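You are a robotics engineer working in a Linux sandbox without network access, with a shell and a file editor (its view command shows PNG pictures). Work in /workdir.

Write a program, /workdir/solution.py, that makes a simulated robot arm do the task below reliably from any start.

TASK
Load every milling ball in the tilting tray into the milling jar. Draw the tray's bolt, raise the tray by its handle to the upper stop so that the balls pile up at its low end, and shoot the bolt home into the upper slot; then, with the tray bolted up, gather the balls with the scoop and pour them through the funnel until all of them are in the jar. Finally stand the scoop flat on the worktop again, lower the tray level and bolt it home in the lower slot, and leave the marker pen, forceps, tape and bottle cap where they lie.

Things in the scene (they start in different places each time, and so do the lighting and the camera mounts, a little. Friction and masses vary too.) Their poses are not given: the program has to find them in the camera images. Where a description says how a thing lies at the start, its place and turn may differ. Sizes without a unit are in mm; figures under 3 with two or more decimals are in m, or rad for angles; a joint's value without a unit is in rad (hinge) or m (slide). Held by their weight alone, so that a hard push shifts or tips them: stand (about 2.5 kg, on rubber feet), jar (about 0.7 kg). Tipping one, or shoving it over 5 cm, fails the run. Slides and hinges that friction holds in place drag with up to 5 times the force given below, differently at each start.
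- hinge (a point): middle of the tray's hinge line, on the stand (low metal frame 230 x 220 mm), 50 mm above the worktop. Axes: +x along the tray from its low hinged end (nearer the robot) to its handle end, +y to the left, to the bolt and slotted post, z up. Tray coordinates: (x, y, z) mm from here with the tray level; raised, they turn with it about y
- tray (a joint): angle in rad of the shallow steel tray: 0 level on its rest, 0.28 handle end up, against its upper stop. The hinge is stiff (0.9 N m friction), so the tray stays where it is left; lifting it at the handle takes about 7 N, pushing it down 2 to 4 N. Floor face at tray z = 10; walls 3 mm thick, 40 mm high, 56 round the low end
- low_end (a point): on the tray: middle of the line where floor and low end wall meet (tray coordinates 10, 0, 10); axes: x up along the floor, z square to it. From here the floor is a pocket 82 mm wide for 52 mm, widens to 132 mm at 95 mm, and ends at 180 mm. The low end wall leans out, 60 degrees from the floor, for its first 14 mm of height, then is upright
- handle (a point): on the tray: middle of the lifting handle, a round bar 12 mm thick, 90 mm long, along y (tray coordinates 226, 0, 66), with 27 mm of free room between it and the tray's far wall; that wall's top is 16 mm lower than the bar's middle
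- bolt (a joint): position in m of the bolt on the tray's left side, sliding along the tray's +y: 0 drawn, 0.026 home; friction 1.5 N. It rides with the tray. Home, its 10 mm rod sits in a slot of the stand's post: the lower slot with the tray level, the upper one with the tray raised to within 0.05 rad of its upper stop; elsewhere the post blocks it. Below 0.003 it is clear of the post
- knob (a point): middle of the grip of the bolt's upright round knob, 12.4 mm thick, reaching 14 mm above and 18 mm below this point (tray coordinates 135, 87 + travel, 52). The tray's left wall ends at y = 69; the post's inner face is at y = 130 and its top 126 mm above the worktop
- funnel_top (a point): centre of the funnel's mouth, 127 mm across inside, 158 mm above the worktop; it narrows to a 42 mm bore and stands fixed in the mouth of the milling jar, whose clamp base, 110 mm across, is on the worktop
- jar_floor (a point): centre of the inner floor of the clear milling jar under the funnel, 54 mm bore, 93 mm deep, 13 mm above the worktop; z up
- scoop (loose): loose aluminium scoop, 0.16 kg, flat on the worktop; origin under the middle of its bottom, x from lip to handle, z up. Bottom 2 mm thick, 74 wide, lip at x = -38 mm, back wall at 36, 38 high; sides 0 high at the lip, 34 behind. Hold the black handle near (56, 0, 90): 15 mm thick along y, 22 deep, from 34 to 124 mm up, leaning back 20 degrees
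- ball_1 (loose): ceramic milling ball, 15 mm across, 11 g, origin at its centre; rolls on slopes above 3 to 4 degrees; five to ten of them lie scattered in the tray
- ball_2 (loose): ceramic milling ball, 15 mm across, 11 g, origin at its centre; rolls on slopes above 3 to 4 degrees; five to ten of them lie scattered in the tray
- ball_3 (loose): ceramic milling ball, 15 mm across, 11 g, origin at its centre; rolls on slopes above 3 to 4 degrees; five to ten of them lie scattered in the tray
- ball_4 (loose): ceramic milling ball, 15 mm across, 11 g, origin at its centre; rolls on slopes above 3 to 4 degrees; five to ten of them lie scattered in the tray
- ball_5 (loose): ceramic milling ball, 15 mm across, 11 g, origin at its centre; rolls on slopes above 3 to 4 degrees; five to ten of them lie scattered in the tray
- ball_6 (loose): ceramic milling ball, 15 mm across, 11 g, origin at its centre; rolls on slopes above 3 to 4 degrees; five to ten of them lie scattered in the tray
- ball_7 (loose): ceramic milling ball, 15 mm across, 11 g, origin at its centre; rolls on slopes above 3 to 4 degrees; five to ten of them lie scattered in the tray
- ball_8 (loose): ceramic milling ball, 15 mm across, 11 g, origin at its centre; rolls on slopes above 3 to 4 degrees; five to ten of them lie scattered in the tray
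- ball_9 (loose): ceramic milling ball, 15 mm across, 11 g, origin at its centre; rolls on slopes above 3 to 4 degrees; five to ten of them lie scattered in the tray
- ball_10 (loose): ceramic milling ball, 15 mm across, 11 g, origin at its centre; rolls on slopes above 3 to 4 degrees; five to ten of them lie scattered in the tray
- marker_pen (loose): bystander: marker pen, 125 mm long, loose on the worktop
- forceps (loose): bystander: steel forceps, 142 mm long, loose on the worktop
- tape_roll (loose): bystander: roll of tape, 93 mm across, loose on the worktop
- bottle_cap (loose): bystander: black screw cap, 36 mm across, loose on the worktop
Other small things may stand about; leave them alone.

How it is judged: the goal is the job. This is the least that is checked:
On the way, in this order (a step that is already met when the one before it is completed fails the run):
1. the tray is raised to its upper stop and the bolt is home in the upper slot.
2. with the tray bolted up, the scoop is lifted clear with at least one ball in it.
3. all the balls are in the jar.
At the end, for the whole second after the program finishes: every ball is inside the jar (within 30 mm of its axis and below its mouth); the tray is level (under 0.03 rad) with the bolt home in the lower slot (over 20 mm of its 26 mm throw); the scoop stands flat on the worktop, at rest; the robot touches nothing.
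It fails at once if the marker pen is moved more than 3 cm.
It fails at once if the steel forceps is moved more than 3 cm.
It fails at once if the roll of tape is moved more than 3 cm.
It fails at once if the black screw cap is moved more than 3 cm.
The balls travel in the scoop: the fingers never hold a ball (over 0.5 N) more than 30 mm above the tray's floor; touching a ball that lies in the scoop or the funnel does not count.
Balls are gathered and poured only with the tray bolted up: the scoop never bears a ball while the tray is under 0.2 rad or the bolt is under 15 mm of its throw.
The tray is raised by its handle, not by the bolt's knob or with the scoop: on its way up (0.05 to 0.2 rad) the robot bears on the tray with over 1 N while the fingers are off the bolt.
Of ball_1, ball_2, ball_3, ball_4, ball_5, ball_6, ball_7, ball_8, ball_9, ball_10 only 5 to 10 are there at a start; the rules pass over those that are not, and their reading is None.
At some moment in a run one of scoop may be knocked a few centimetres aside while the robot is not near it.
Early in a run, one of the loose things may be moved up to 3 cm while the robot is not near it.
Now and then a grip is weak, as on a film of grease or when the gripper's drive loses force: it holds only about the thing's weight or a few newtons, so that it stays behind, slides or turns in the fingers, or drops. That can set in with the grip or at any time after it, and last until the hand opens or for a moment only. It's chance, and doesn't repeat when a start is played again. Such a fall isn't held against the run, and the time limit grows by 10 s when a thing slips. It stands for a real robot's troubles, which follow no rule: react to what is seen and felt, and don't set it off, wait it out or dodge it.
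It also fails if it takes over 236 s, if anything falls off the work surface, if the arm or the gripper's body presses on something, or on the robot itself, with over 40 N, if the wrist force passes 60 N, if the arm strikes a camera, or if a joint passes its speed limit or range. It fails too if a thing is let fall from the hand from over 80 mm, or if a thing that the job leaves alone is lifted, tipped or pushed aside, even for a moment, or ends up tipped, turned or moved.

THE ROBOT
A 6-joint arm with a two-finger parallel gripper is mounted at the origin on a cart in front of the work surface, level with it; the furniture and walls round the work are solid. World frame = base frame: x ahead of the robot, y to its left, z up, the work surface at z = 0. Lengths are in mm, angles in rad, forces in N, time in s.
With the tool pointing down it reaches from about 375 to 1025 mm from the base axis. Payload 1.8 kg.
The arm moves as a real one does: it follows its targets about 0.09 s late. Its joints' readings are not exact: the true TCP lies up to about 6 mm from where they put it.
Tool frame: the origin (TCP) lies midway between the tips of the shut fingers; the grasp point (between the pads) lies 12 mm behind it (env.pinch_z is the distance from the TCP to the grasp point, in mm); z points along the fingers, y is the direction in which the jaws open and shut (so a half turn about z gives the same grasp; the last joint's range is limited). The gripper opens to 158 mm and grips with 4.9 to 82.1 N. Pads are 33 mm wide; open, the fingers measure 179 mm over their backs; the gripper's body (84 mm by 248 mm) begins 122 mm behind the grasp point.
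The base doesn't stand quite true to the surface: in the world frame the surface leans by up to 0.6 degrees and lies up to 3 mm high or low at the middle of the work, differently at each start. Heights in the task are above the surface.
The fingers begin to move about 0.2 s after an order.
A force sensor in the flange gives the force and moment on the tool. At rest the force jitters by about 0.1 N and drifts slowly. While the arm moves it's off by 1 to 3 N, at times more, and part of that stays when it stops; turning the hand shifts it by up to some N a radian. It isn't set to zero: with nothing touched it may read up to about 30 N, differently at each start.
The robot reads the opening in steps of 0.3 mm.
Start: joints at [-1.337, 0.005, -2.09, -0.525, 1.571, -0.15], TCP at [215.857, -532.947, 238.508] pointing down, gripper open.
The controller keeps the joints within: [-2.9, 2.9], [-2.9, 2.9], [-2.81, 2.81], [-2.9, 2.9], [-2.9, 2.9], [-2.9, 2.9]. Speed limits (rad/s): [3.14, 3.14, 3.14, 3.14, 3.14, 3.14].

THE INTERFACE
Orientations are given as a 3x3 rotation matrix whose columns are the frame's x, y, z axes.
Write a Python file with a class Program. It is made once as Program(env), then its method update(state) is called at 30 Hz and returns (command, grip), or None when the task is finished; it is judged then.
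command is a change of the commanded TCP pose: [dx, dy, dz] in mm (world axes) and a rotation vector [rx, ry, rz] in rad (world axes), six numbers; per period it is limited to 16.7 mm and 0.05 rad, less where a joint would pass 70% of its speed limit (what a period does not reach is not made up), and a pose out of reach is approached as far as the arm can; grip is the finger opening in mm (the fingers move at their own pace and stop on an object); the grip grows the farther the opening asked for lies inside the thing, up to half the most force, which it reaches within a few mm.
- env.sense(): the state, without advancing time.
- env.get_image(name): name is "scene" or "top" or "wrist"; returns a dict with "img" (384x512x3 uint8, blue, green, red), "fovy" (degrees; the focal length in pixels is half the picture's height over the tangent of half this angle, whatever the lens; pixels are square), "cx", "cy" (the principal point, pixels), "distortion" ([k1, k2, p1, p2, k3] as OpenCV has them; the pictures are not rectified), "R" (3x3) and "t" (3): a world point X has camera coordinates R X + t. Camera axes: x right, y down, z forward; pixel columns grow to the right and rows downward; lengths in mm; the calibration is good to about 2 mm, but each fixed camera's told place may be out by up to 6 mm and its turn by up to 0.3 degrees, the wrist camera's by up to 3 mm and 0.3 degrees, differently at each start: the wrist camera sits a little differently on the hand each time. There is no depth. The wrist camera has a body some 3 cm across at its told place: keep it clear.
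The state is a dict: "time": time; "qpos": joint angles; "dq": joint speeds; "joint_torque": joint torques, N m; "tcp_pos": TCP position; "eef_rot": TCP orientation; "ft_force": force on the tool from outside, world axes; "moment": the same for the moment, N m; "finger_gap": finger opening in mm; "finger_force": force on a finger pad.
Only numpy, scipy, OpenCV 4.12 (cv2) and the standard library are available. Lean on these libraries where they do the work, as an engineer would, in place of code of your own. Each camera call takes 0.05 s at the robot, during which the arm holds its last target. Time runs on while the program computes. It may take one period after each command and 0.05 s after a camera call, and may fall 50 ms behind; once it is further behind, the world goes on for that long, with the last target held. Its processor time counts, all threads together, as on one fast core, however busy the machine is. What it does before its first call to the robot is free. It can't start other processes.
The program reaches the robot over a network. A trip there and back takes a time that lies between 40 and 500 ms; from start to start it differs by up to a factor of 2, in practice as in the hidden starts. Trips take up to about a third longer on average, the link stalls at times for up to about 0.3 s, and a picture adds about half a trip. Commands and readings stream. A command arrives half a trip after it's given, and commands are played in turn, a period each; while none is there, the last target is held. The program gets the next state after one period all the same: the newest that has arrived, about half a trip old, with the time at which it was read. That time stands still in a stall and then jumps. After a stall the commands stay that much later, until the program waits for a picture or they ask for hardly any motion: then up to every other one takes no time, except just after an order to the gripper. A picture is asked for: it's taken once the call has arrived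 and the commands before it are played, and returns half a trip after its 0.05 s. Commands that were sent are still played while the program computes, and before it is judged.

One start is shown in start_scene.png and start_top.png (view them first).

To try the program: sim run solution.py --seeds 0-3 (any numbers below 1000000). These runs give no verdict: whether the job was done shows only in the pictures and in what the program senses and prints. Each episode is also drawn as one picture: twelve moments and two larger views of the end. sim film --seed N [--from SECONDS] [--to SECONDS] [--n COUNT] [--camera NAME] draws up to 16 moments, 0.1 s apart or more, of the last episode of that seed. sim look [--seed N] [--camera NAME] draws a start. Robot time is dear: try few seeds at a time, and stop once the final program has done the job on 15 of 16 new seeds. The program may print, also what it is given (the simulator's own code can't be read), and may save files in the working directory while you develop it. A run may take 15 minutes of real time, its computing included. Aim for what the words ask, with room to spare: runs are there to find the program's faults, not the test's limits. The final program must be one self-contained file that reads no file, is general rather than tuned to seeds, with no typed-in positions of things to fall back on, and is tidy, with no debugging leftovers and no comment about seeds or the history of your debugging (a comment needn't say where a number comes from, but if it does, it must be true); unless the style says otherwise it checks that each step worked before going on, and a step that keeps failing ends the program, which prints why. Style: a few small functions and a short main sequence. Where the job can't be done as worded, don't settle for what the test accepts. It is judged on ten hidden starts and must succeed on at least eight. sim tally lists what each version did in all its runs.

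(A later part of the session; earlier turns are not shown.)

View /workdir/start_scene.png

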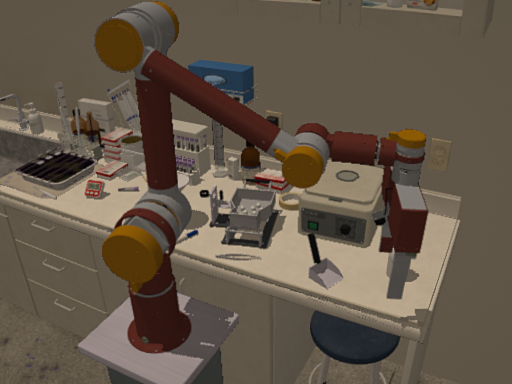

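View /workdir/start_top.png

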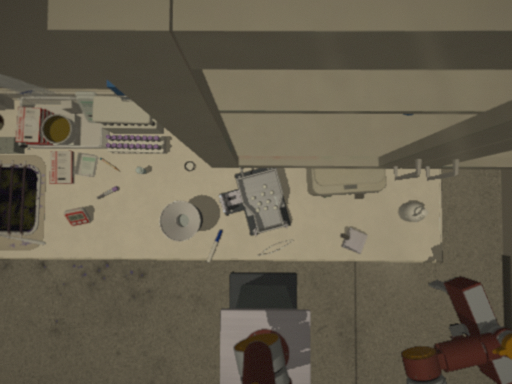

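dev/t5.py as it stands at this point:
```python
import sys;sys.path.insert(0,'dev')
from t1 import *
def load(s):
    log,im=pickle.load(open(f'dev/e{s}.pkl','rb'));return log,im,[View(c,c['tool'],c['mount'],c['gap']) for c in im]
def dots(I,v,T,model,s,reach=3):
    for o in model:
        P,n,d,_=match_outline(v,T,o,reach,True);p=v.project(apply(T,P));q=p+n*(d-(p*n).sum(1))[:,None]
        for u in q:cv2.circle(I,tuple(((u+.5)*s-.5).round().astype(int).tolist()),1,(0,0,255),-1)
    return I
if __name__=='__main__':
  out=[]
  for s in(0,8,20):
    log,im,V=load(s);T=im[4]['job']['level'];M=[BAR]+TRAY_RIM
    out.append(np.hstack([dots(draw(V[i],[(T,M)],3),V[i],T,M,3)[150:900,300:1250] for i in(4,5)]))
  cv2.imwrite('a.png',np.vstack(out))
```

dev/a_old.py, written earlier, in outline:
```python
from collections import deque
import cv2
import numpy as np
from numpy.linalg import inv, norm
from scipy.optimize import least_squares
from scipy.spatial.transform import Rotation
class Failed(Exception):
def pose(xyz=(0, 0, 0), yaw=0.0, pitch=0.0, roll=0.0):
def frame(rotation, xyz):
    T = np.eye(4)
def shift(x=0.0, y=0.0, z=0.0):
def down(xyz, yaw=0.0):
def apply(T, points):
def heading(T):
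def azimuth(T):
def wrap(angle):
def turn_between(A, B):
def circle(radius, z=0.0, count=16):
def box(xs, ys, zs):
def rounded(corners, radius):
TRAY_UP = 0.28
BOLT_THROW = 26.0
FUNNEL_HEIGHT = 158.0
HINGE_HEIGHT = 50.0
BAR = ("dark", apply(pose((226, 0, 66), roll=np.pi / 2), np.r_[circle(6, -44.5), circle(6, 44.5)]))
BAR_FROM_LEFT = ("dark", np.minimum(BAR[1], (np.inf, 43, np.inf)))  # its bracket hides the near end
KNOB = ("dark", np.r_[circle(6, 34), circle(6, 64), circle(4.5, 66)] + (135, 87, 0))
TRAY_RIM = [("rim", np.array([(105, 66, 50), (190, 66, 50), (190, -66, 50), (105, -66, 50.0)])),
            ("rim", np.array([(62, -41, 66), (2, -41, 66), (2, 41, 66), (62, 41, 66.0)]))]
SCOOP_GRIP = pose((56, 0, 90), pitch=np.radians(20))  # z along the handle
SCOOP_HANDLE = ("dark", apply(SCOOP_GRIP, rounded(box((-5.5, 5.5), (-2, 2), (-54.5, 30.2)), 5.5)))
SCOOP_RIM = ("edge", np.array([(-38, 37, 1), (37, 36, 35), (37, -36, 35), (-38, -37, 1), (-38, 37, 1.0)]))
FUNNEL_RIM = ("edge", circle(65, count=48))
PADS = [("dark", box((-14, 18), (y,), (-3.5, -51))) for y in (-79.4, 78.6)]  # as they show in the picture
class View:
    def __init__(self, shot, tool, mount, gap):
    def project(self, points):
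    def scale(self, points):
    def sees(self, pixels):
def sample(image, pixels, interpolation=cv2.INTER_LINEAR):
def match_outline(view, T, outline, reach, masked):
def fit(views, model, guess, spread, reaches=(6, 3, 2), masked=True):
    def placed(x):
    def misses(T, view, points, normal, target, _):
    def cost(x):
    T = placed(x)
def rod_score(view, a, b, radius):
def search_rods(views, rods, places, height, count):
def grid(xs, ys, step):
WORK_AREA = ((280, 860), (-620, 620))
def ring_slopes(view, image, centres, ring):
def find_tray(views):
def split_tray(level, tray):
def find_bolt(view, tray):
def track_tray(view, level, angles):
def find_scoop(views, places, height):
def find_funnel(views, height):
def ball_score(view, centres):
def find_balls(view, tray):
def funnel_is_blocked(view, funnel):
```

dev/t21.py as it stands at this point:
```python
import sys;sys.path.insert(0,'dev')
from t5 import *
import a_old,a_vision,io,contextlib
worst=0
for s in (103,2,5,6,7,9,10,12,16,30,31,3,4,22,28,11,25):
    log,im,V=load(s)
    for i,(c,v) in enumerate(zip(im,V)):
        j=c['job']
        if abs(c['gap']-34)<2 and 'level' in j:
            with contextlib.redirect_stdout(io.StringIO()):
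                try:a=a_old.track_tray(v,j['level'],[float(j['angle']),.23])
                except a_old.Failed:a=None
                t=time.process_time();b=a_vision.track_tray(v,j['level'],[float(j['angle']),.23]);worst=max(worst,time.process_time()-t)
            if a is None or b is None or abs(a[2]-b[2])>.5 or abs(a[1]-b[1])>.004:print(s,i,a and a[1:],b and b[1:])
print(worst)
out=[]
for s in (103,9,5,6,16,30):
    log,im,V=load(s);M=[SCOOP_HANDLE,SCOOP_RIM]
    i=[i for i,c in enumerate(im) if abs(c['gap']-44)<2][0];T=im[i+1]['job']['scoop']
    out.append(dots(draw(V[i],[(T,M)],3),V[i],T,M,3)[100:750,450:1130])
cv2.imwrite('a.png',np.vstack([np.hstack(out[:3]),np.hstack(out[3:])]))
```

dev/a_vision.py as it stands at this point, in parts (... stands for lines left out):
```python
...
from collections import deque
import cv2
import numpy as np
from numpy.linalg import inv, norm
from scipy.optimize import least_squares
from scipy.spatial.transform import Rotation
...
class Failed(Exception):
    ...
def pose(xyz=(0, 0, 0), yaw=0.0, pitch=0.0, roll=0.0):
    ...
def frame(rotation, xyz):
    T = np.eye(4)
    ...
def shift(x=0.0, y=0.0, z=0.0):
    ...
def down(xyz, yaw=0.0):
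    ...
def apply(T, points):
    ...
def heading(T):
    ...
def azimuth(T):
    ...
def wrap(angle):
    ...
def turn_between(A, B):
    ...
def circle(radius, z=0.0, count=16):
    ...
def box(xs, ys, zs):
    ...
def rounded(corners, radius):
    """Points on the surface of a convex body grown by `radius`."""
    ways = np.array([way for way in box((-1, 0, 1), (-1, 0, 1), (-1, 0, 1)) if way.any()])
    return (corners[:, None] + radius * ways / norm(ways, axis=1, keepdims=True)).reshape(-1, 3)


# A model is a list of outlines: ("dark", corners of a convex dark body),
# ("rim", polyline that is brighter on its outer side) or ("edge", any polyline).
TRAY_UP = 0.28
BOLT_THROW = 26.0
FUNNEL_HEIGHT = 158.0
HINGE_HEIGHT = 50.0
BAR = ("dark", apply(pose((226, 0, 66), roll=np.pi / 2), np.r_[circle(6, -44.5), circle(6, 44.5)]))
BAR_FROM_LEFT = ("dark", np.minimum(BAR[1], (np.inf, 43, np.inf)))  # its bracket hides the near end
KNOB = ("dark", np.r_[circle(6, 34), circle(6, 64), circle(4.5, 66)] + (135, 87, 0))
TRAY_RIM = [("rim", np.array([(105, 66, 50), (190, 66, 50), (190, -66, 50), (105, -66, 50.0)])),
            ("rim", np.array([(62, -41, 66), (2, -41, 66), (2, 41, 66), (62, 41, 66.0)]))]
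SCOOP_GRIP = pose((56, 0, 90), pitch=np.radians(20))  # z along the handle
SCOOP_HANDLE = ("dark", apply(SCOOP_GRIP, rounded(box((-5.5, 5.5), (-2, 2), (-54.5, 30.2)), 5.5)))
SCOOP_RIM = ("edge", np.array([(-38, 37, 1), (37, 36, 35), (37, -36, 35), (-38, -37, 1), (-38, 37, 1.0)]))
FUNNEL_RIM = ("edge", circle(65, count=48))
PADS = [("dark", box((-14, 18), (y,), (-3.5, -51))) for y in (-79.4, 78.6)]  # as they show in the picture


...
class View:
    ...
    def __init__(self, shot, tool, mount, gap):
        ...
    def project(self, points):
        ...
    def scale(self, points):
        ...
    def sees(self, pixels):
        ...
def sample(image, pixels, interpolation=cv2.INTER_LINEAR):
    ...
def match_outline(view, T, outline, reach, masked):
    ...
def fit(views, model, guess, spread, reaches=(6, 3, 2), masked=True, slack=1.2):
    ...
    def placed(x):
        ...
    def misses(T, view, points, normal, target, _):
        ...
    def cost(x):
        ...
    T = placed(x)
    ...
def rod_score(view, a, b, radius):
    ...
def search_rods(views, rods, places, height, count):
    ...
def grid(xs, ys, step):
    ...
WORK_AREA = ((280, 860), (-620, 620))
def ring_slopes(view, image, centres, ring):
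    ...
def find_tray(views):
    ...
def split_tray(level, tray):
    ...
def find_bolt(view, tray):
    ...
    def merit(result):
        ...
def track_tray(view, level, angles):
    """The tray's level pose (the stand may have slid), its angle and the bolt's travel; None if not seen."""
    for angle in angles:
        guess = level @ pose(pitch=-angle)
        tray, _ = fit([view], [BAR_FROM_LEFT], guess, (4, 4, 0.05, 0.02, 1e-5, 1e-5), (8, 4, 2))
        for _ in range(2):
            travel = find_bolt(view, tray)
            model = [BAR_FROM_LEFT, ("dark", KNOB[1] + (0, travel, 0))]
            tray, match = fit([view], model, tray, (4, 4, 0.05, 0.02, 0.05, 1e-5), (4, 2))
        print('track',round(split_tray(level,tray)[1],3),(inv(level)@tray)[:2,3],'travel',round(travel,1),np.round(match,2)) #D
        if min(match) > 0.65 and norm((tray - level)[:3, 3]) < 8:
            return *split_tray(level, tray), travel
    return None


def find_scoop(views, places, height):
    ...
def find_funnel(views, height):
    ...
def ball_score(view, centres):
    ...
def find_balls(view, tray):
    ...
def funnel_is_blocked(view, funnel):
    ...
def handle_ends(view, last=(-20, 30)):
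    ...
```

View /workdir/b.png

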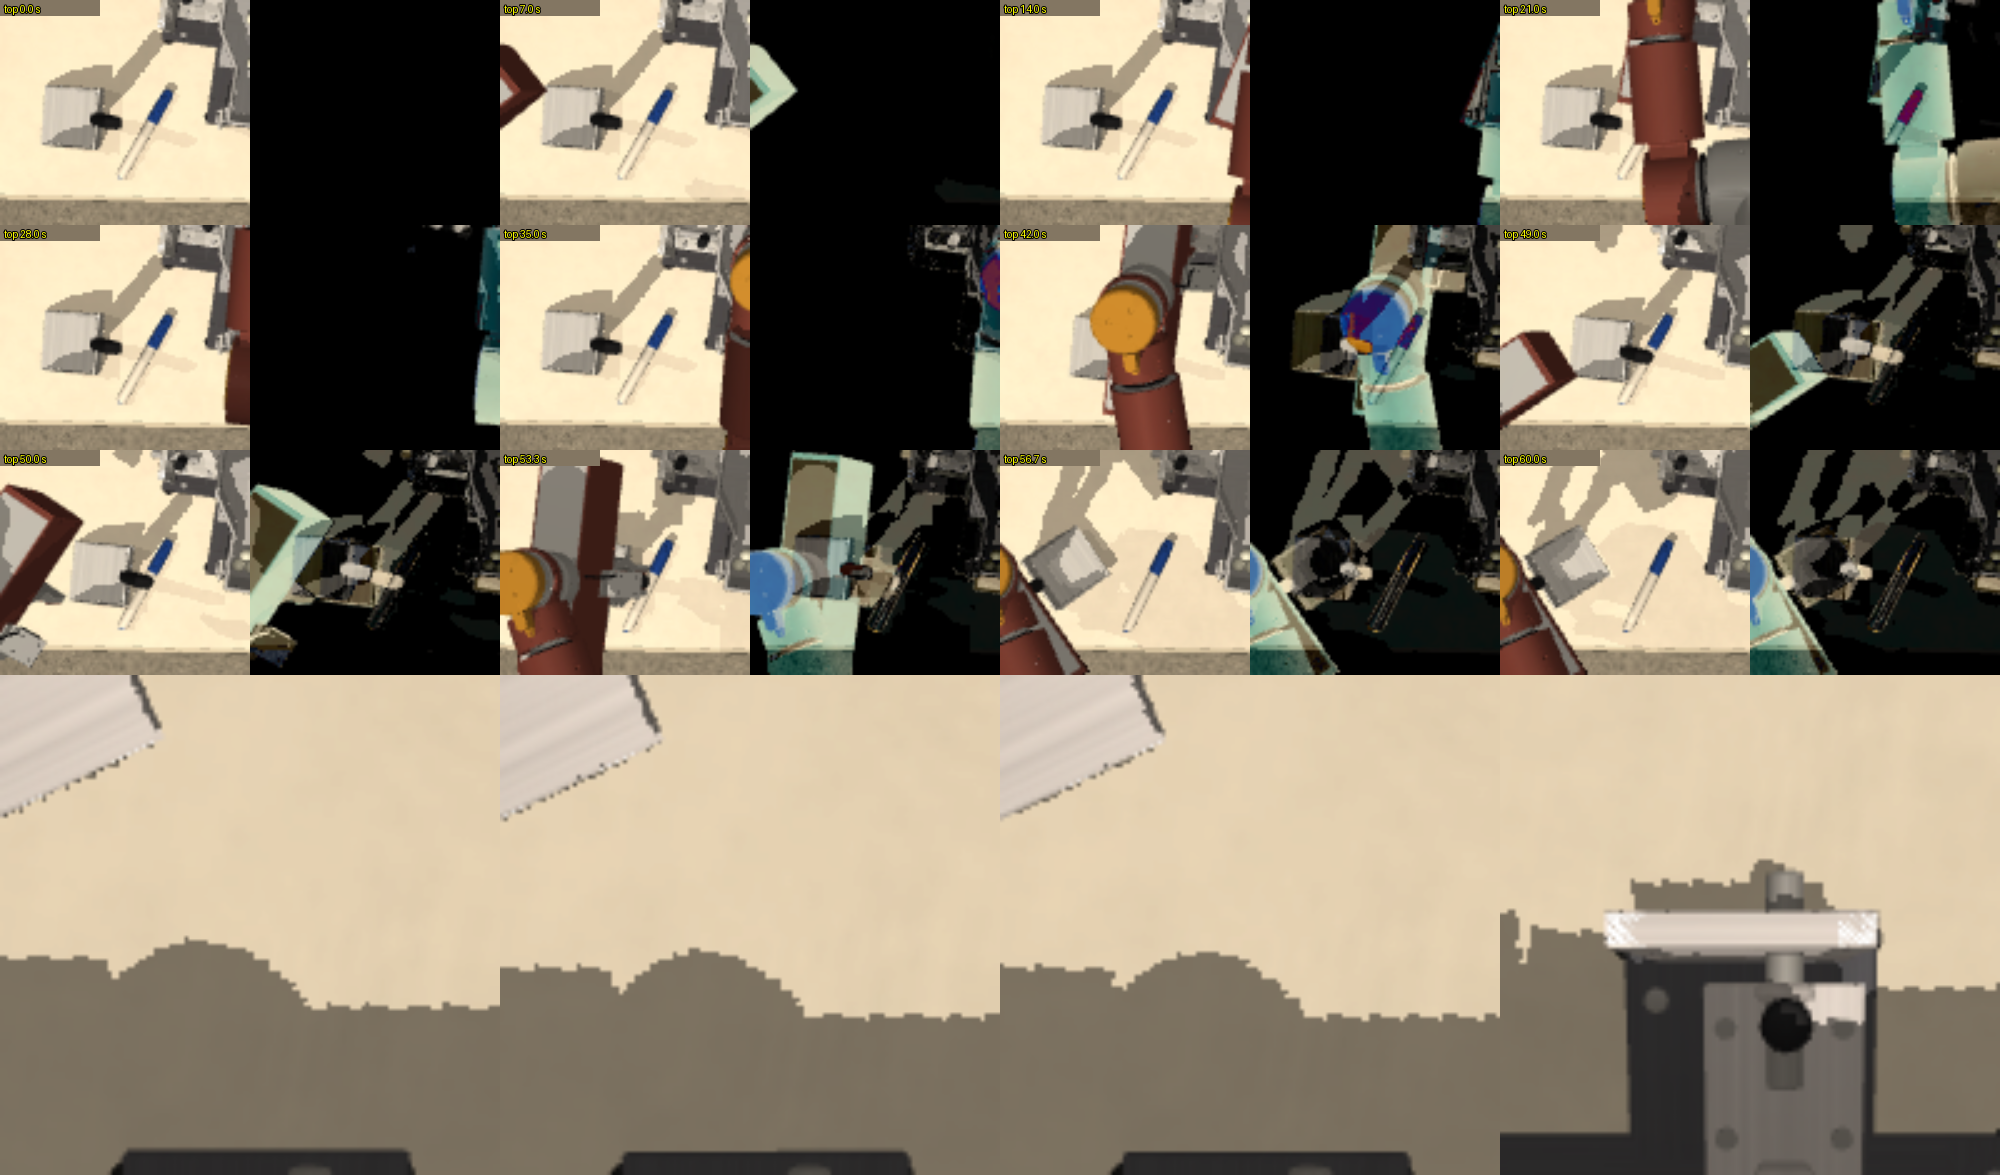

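```bash
cd /workdir; sim tally | tail -2; cat > dev/t25.py <<'E'
import sys;sys.path.insert(0,'dev')
from t5 import *
out=[]
for s in (104,103,9,30):
    log,im,V=load(s);ids=[i for i,c in enumerate(im) if abs(c['gap']-34)<2];row=[]
    for i in (ids[0],ids[3],ids[-1]):
        j=im[i]['job'];L=j['level'];T=L@pose(pitch=-float(j['angle']))
        I=draw(V[i],[(T,[BAR_FROM_LEFT,('e',np.array([(105,69,50),(190,69,50.)]))]),(L,[('e',np.array([(100,130,76),(165,130,76.)]))])],4)
        row.append(I[300:900,830:1500])
    out.append(np.hstack(row))
cv2.imwrite('a.png',np.vstack(out))
E
python3 dev/t25.py; for s in 105 106 107; do sim film --seed $s --camera scene --n 4; done;  python3 -c "
import cv2,numpy as np,glob,os
F=sorted(glob.glob('pics/*'),key=os.path.getmtime)[-3:];out=[]
for f in F:
    I=cv2.imread(f);A=I[:450,:600];B=I[450:,600:]
    out.append(np.hstack([cv2.resize(x[110:350,140:480],None,fx=2,fy=2) for x in(A,B,cv2.absdiff(A,B))]))
cv2.imwrite('b.png',np.vstack(out))"
```

View /workdir/a.png

View /workdir/b.png

```text
version 13, solution.py as it stands: 4 runs, on seeds 104-107; peak wrist force 20 N, highest fall 118 mm, largest shift of a thing to be left alone 9 mm
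version 14, dev/dev.py: 1 runs, on seeds 104; peak wrist force 15 N, highest fall 104 mm, largest shift of a thing to be left alone 0 mm
picture: /workdir/pics/part_27_105.png
picture: /workdir/pics/part_28_106.png
picture: /workdir/pics/part_29_107.png
```

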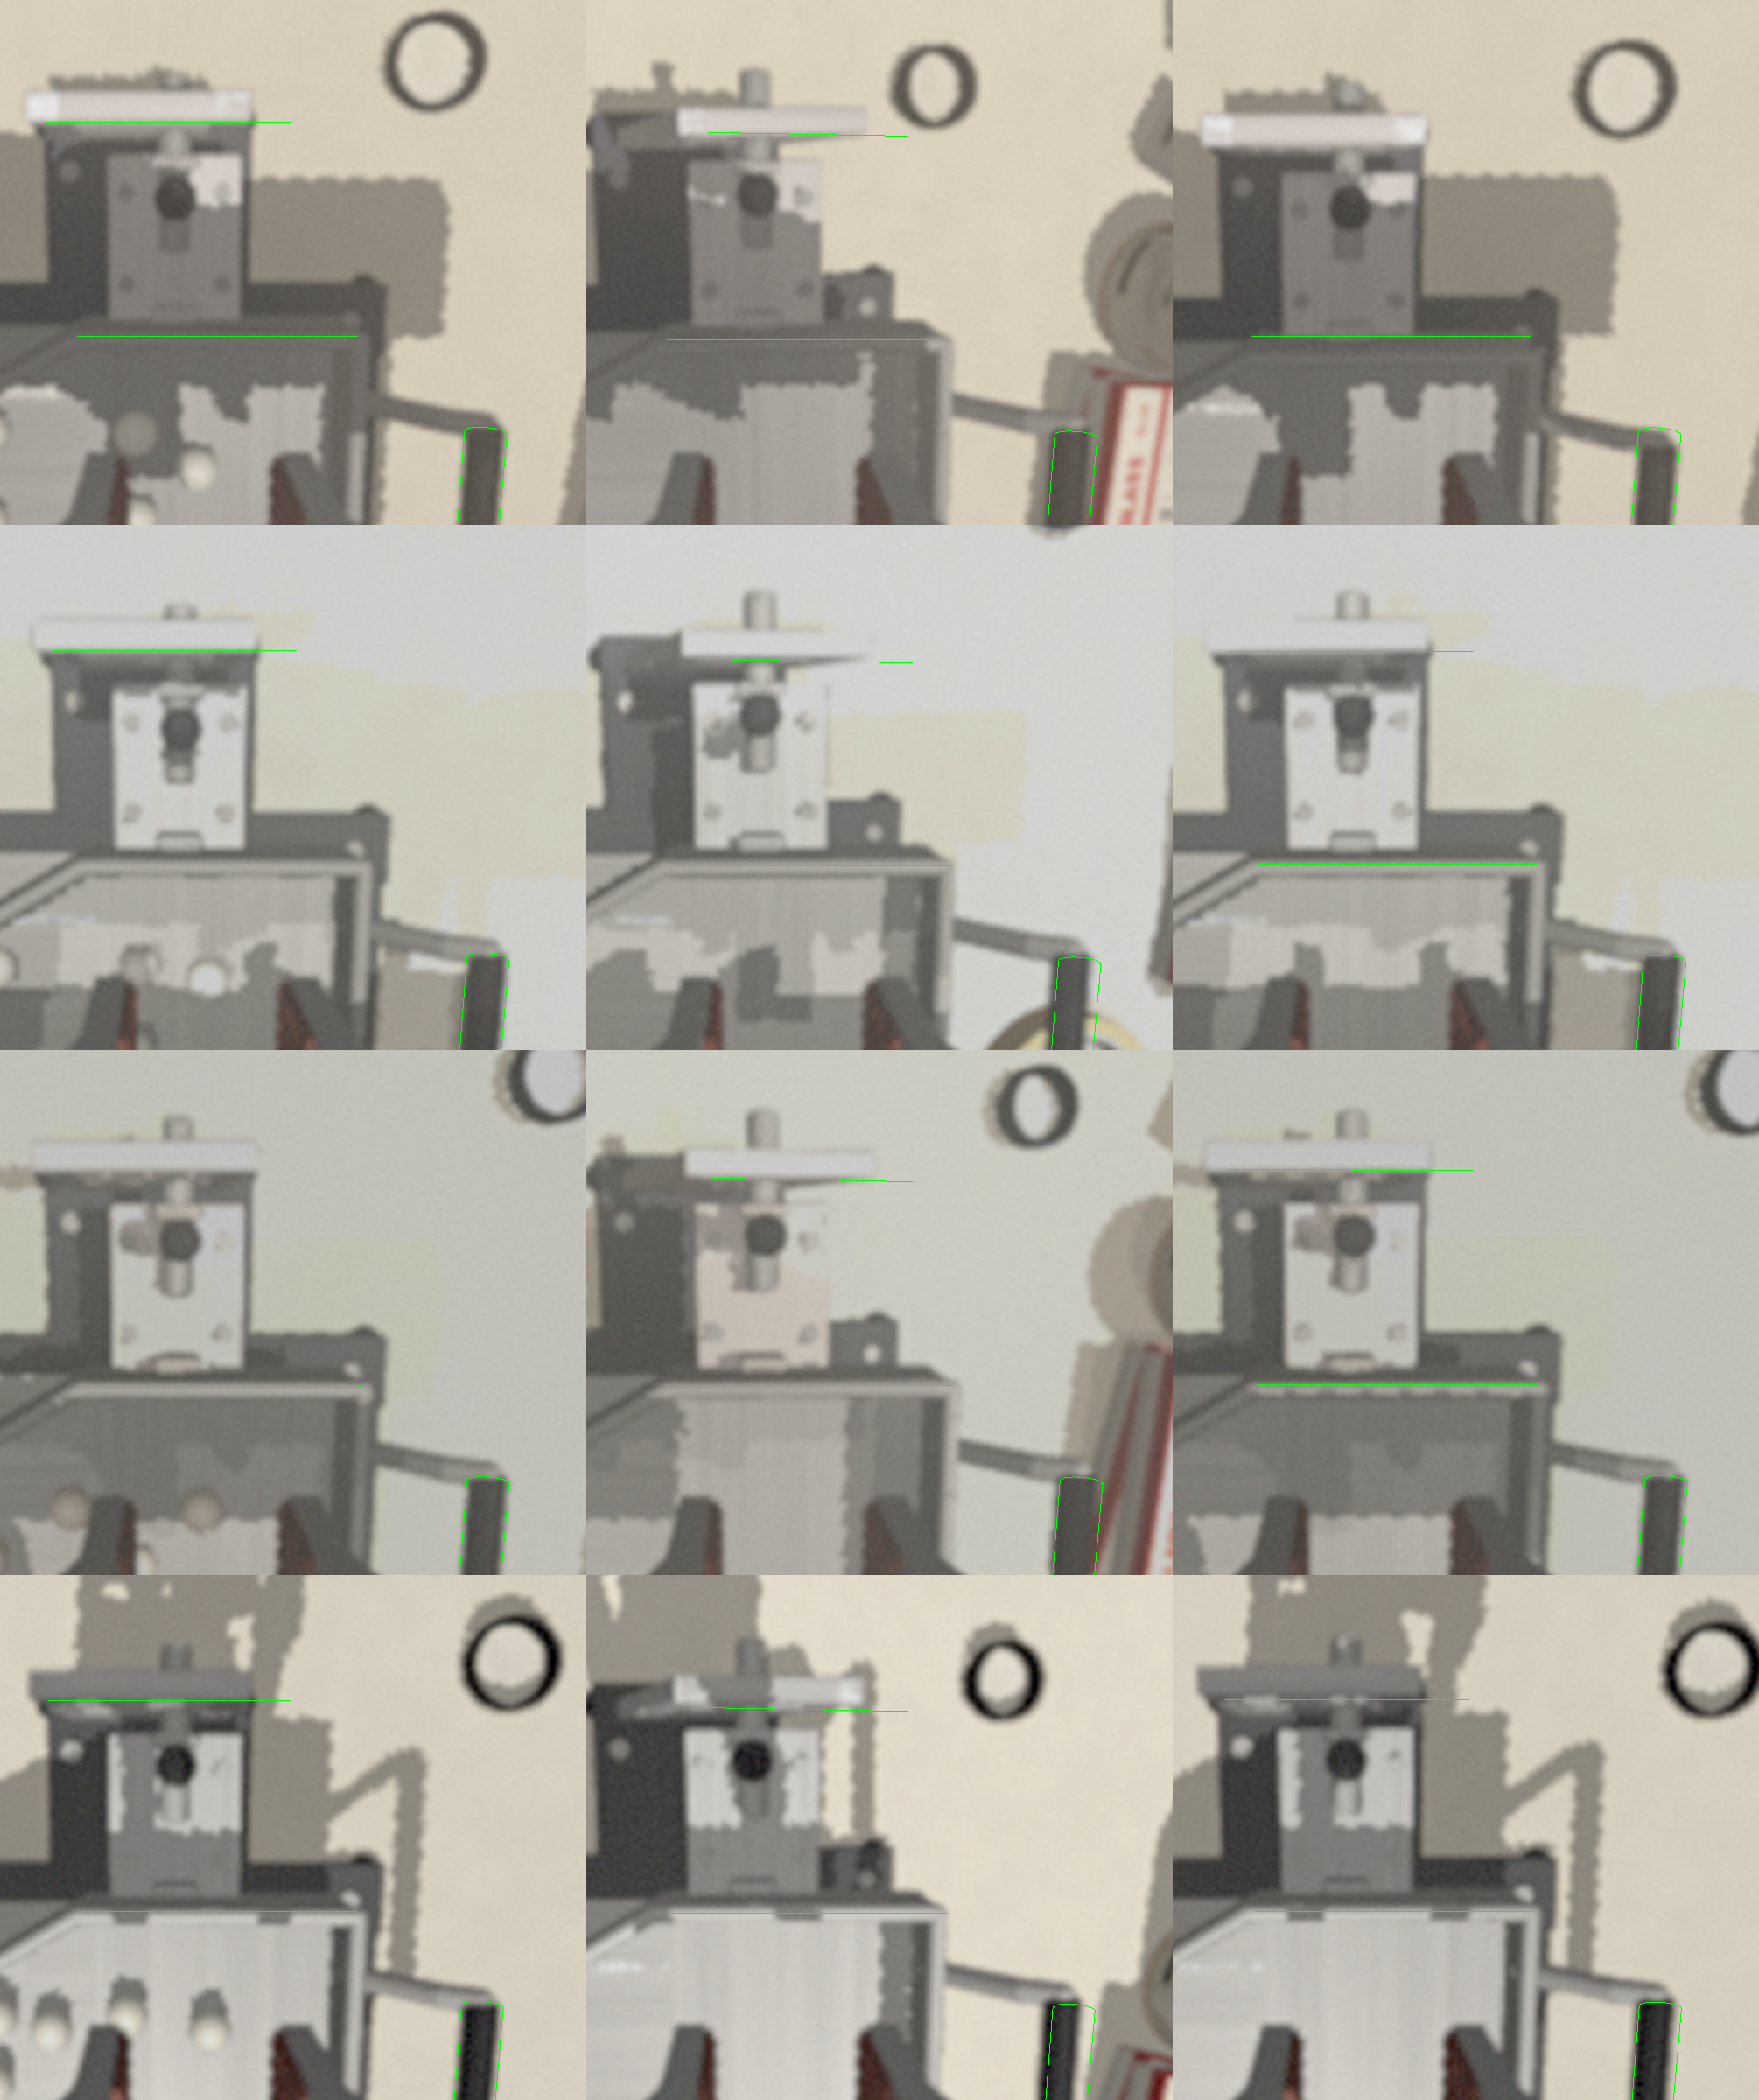

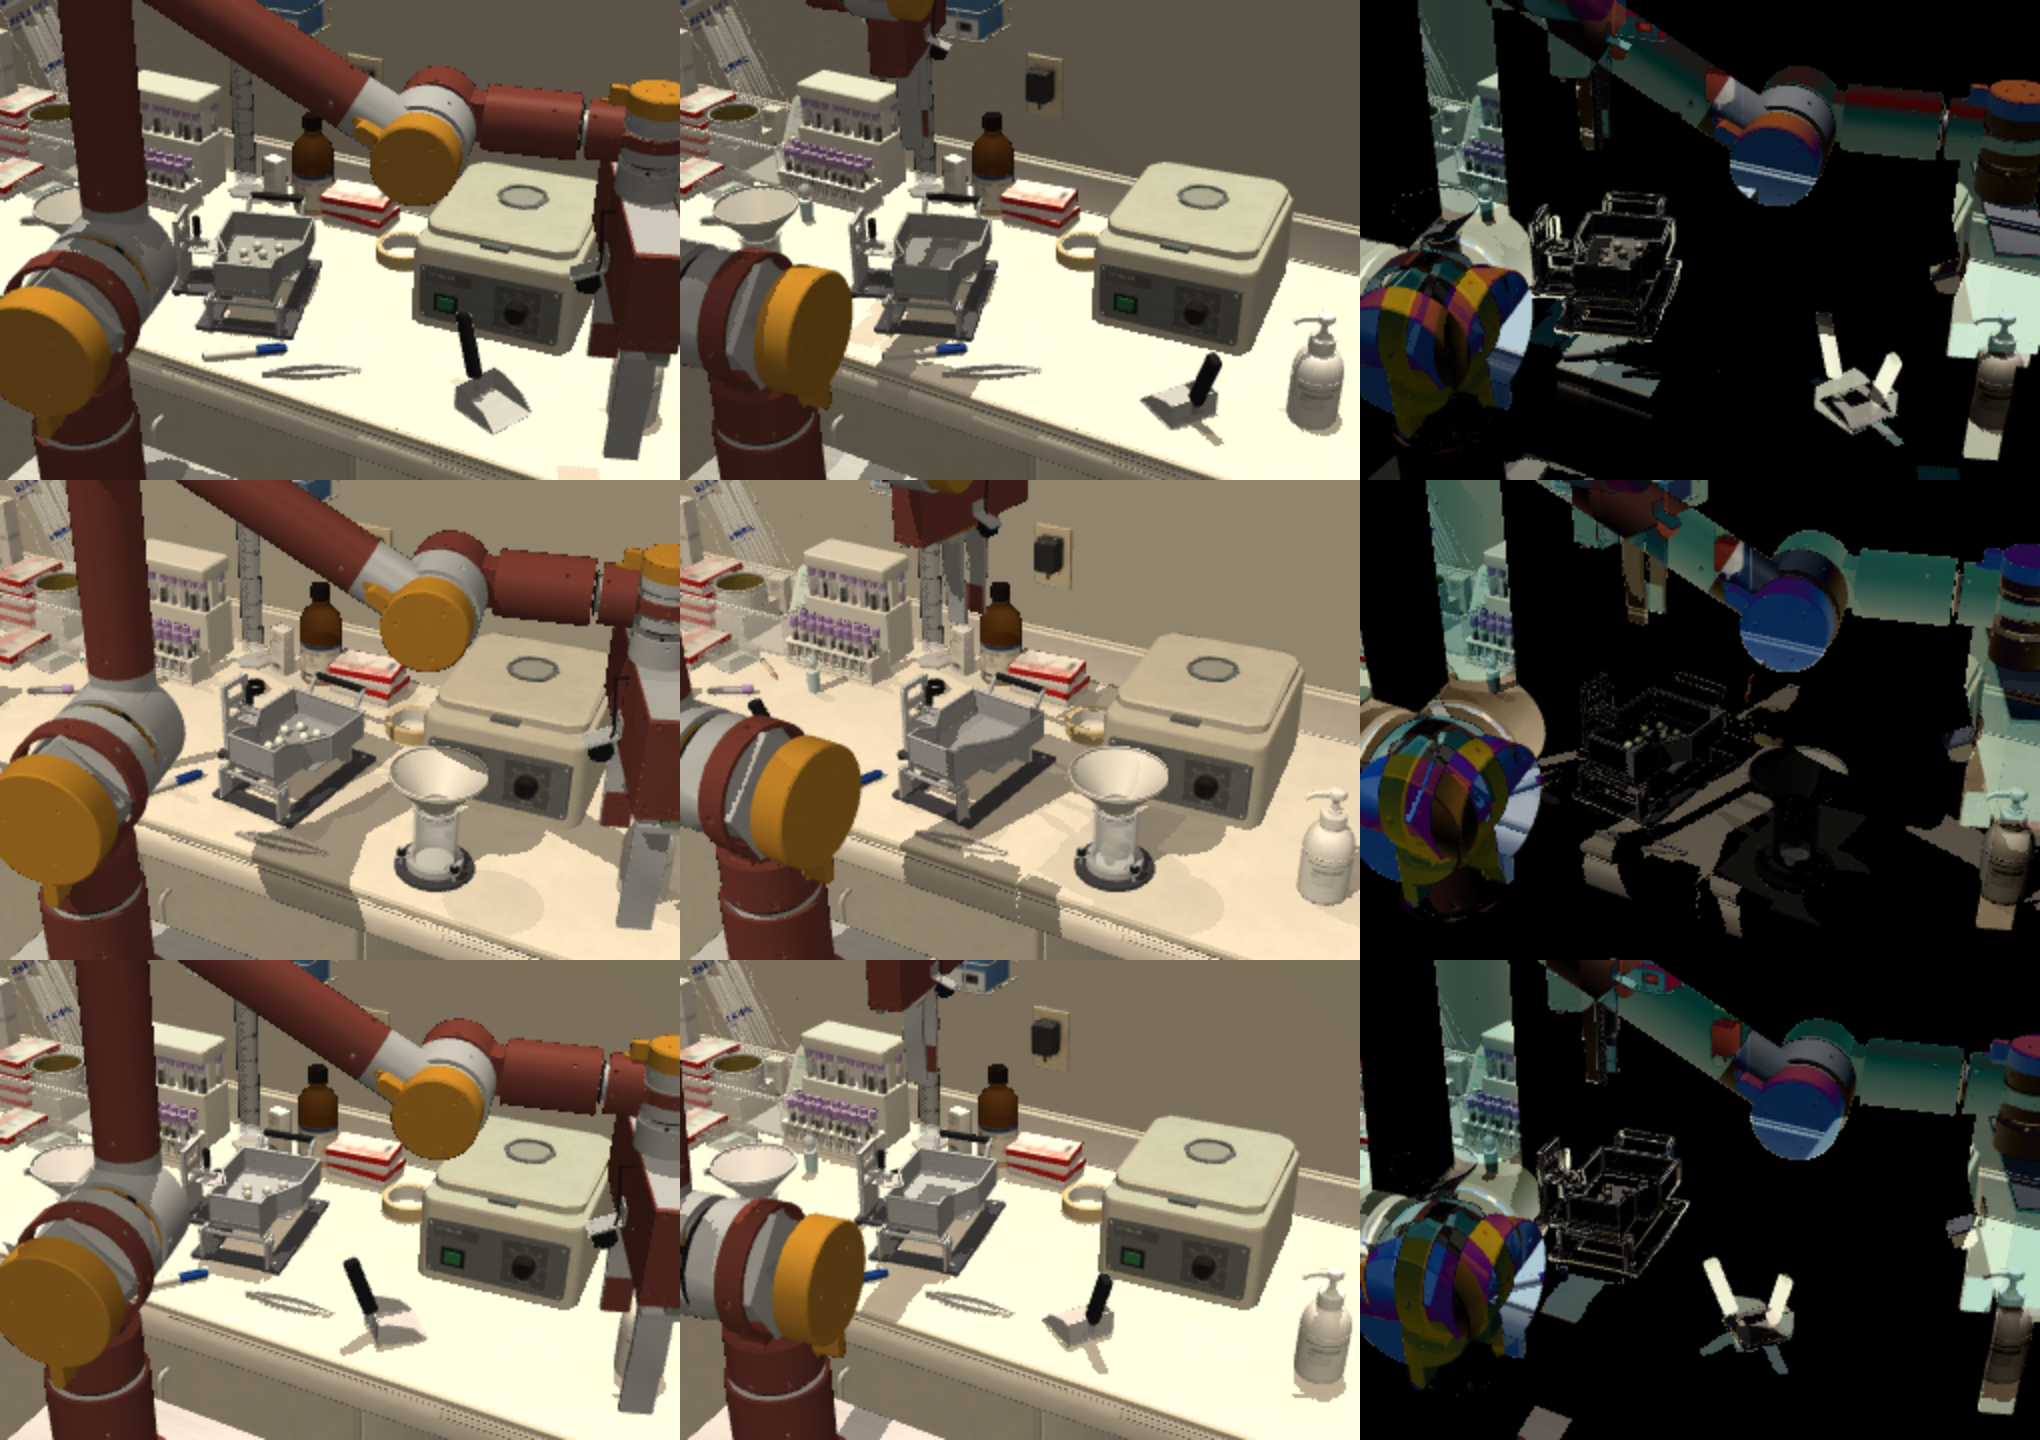

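```bash
cd /workdir; for r in "36 39" "40 43" "44 47" "51 52.5" "53 54.5" "55 56.5"; do set -- $r; sim film --seed 106 --camera top --n 4 --from $1 --to $2; done >/dev/null;  python3 -c "
import cv2,numpy as np,glob,os
F=sorted(glob.glob('pics/*'),key=os.path.getmtime)[-6:];out=[];A=cv2.imread('pics/part_23_106.png')[:450,:600]
for f in F:
    I=cv2.imread(f);row=[]
    for B in (I[:450,:600],I[:450,600:],I[450:,:600],I[450:,600:]):
        c=lambda x:cv2.resize(x[255:310,200:260],None,fx=4,fy=4,interpolation=cv2.INTER_CUBIC)
        t=c(B);t[:16,:100]=B[:16,:100];row+=[t,c(cv2.absdiff(A,B))]
    out.append(np.hstack(row))
cv2.imwrite('b.png',np.vstack(out))"
python3 - <<'E'
p='dev/a_vision.py';s=open(p).read()
s=s.replace('''SCOOP_GRIP = pose((56''','''LEFT_WALL = ("rim", np.array([(185, 69, 50), (110, 69, 50.0)]))  # its top, as seen from outside
POST_TOP = np.array([(100, 130, 76), (150, 130, 76.0)])  # the inner edge, in the level tray's frame
SCOOP_GRIP = pose((56''',1)
s=s.replace('''        tray, _ = fit([view], [BAR_FROM_LEFT], guess, (4, 4, 0.05, 0.02, 1e-5, 1e-5), (8, 4, 2))
''','''        landmarks = [BAR_FROM_LEFT, LEFT_WALL, ("rim", apply(pose(pitch=angle), POST_TOP))]
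        tray, _ = fit([view], landmarks, guess, (4, 4, 0.05, 0.02, 1e-5, 1e-5), (8, 4, 2))
''')
s=s.replace('''            model = [BAR_FROM_LEFT, ("dark", KNOB[1] + (0, travel, 0))]
''','''            model = [("dark", KNOB[1] + (0, travel, 0))] + landmarks
''').replace("if min(match) > 0.65 and","if min(match[:2]) > 0.65 and")
open(p,'w').write(s)
E
cat > dev/t21.py <<'E'
import sys;sys.path.insert(0,'dev')
from t5 import *
import a_old,a_vision,io,contextlib
for s in (104,103,2,5,6,7,9,10,12,16,30,31,3,4,22,28,11,25):
    log,im,V=load(s);R=[]
    for i,(c,v) in enumerate(zip(im,V)):
        j=c['job']
        if abs(c['gap']-34)<2 and 'level' in j:
            B=io.StringIO()
            with contextlib.redirect_stdout(B):
                b=a_vision.track_tray(v,j['level'],[float(j['angle']),.23])
            R.append((f'{b[2]:.1f}' if b else 'NONE')+B.getvalue().split('[')[-1].strip().replace('0.','.').replace('  ',' ').join('( '))
    print(s,*R)
E
python3 dev/t21.py
```

View /workdir/b.png

```text
104 22.0(.85 .98 1.  1. ]  3.1(1.  .98 1.  .3 ]  3.1(1.  .82 1.  1. ]  25.4(.95 .78 1.  1. ]  25.5(.95 .87 .97 .96]  -0.1(1.  .96 1.  .83]  -0.3(1.  .98 1.  1. ]  25.4(.9 .96 1.  .46]  25.8(1.  .96 .97 .78]  26.0(1.  1.  .94 .85]  25.9(1.  .96 1.  .81] 
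103 21.3(1.  .96 1.  1. ]  -0.3(.81 .96 1.  1. ]  -0.4(.95 1.  1.  1. ]  25.6(1. 1. 1. 1.]  25.2(1. 1. 1. 1.]  -0.3(.95 1.  1.  1. ]  -0.2(.9 .98 1.  1. ]  26.0(.95 1.  1.  1. ] 
2 21.5(1. 1. 1. 1.]  -0.5(1.  1.  1.  .96]  -0.6(.95 .98 1.  .96]  25.1(.95 1.  1.  1. ]  25.4(.9 .98 1.  1. ]  -0.6(1. 1. 1. 1.]  -0.4(1. 1. 1. 1.]  25.3(1. 1. 1. 1.] 
5 21.9(1.  .98 1.  .52]  -0.2(1.  1.  1.  .63]  -0.3(1.  .98 1.  .96]  25.5(1.  .98 1.  1. ]  25.5(1.  .96 1.  .79]  -0.3(1.  .98 1.  1. ]  -0.3(1.  1.  1.  .56]  25.7(1.  1.  1.  .56] 
6 22.8(1.  .98 1.  .86]  -0.3(1. 1. 1. 1.]  -0.6(1. 1. 1. .7]  24.0(1. 1. 1. 1.]  24.1(1. 1. 1. 1.]  -0.4(1.  1.  1.  .65]  -0.2(1.  .98 1.  .32]  25.5(1.  .98 1.  1. ] 
7 22.5(1. 1. 1. 1.]  -0.1(1.  .98 1.  1. ]  -0.3(1.  .98 1.  1. ]  25.5(.95 .92 1.  1. ]  25.7(1. 1. 1. 1.]  -0.3(1. 1. 1. 1.]  -0.4(1. 1. 1. 1.]  25.9(1. 1. 1. 1.] 
9 24.7(1. 1. 1. 1.]  -0.2(1. 1. 1. 1.]  -0.3(1.  .85 1.  1. ]  25.5(1.  .84 1.  1. ]  25.5(1. 1. 1. 1.]  -0.3(1. 1. 1. 1.]  -0.4(.9 1. 1. 1. ]  25.7(1. 1. 1. 1.] 
10 28.9(1.  .81 .06 .78]  4.4(1.  .9 .31 .96]  0.1(1.  .96 1.  1. ]  25.7(1.  .96 1.  .74]  25.7(1.  .98 1.  .74]  0.0(1.  .98 1.  1. ]  4.1(1.  .89 .36 .93]  30.1(1.  1.  .47 .81] 
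12 24.1(.95 .98 1.  .96]  -0.3(1.  1.  1.  .93]  -0.2(1.  1.  1.  .83]  25.5(1. 1. 1. 1.]  25.6(1.  .98 1.  .96]  -0.3(1.  .98 1.  .48]  -0.5(1. 1. 1. 1.]  25.3(1. 1. 1. 1.] 
16 25.1(.9 .92 1.  1. ]  -0.1(.95 .96 1.  1. ]  -0.3(1.  .98 1.  1. ]  25.7(1.  .98 1.  1. ]  25.5(1.  1.  1.  .92]  -0.5(.86 .98 1.  1. ]  -0.5(1.  .94 1.  .96]  25.7(1.  .98 1.  1. ] 
30 26.3(1.  1.  .97 .19]  -0.1(.95 .98 1.  .52]  0.1(1.  1.  1.  .65]  26.3(1.  .98 1.  .35]  26.4(1.  .96 .97 .58]  0.4(1.  1.  1.  .78]  -0.1(1.  .98 1.  .63]  26.6(1.  1.  .94 .15] 
31 23.3(1. 1. 1. 1.]  -0.1(1. 1. 1. 1.]  -0.4(.95 1.  1.  1. ]  25.3(1.  1.  1.  .91]  25.4(1.  .98 1.  1. ]  -0.3(1.  1.  1.  .96]  -0.1(1.  .98 1.  1. ]  25.6(1. 1. 1. 1.] 
3 25.0(.85 1.  1.  1. ]  -0.3(.9 1. 1. 1. ]  -0.3(.95 1.  1.  1. ]  25.4(1.  .98 1.  1. ]  25.6(1.  .98 1.  1. ]  -0.4(1. 1. 1. 1.]  -0.4(.86 1.  1.  1. ]  25.4(1. 1. 1. 1.] 
4 22.3(1.  .94 1.  1. ]  -0.4(1.  .96 1.  1. ]  -0.4(1.  1.  1.  .96]  25.1(1. 1. 1. 1.]  24.8(1. 1. 1. 1.]  -0.3(.95 1.  1.  1. ]  -0.4(1.  .92 1.  1. ]  25.0(1.  .92 1.  1. ] 
22 24.2(1.  .98 1.  1. ]  -0.6(1.  .98 1.  1. ]  -0.4(.95 1.  1.  1. ]  24.5(1. 1. 1. 1.]  24.6(1. 1. 1. 1.]  -0.3(1.  .98 1.  .96]  -0.4(1. 1. 1. 1.]  25.6(1. 1. 1. 1.] 
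28 25.2(1. 1. 1. 1.]  0.1(.95 .98 1.  1. ]  -0.5(1.  1.  1.  .96]  25.2(1.  .98 1.  1. ]  25.5(1. 1. 1. 1.]  -0.4(1.  1.  1.  .96]  0.0(1.  .98 1.  1. ]  25.5(1.  .96 1.  1. ] 
11 22.3(1.  .98 1.  1. ]  -0.4(1. 1. 1. 1.]  -0.4(1. 1. 1. 1.]  25.1(1. 1. 1. 1.]  25.3(1.  .98 1.  1. ]  1.3(1. 1. 1. 1.]  1.3(1. 1. 1. 1.]  25.5(1.  1.  1.  .96] 
25 22.4(1.  .98 1.  1. ]  -0.4(1.  .98 1.  1. ]  -0.5(1.  .98 1.  1. ]  24.8(1.  .98 1.  1. ]  25.1(1.  .98 1.  1. ]  -0.5(1. 1. 1. 1.]  -0.3(1.  .98 1.  1. ]  25.6(1.  .95 1.  1. ]
```

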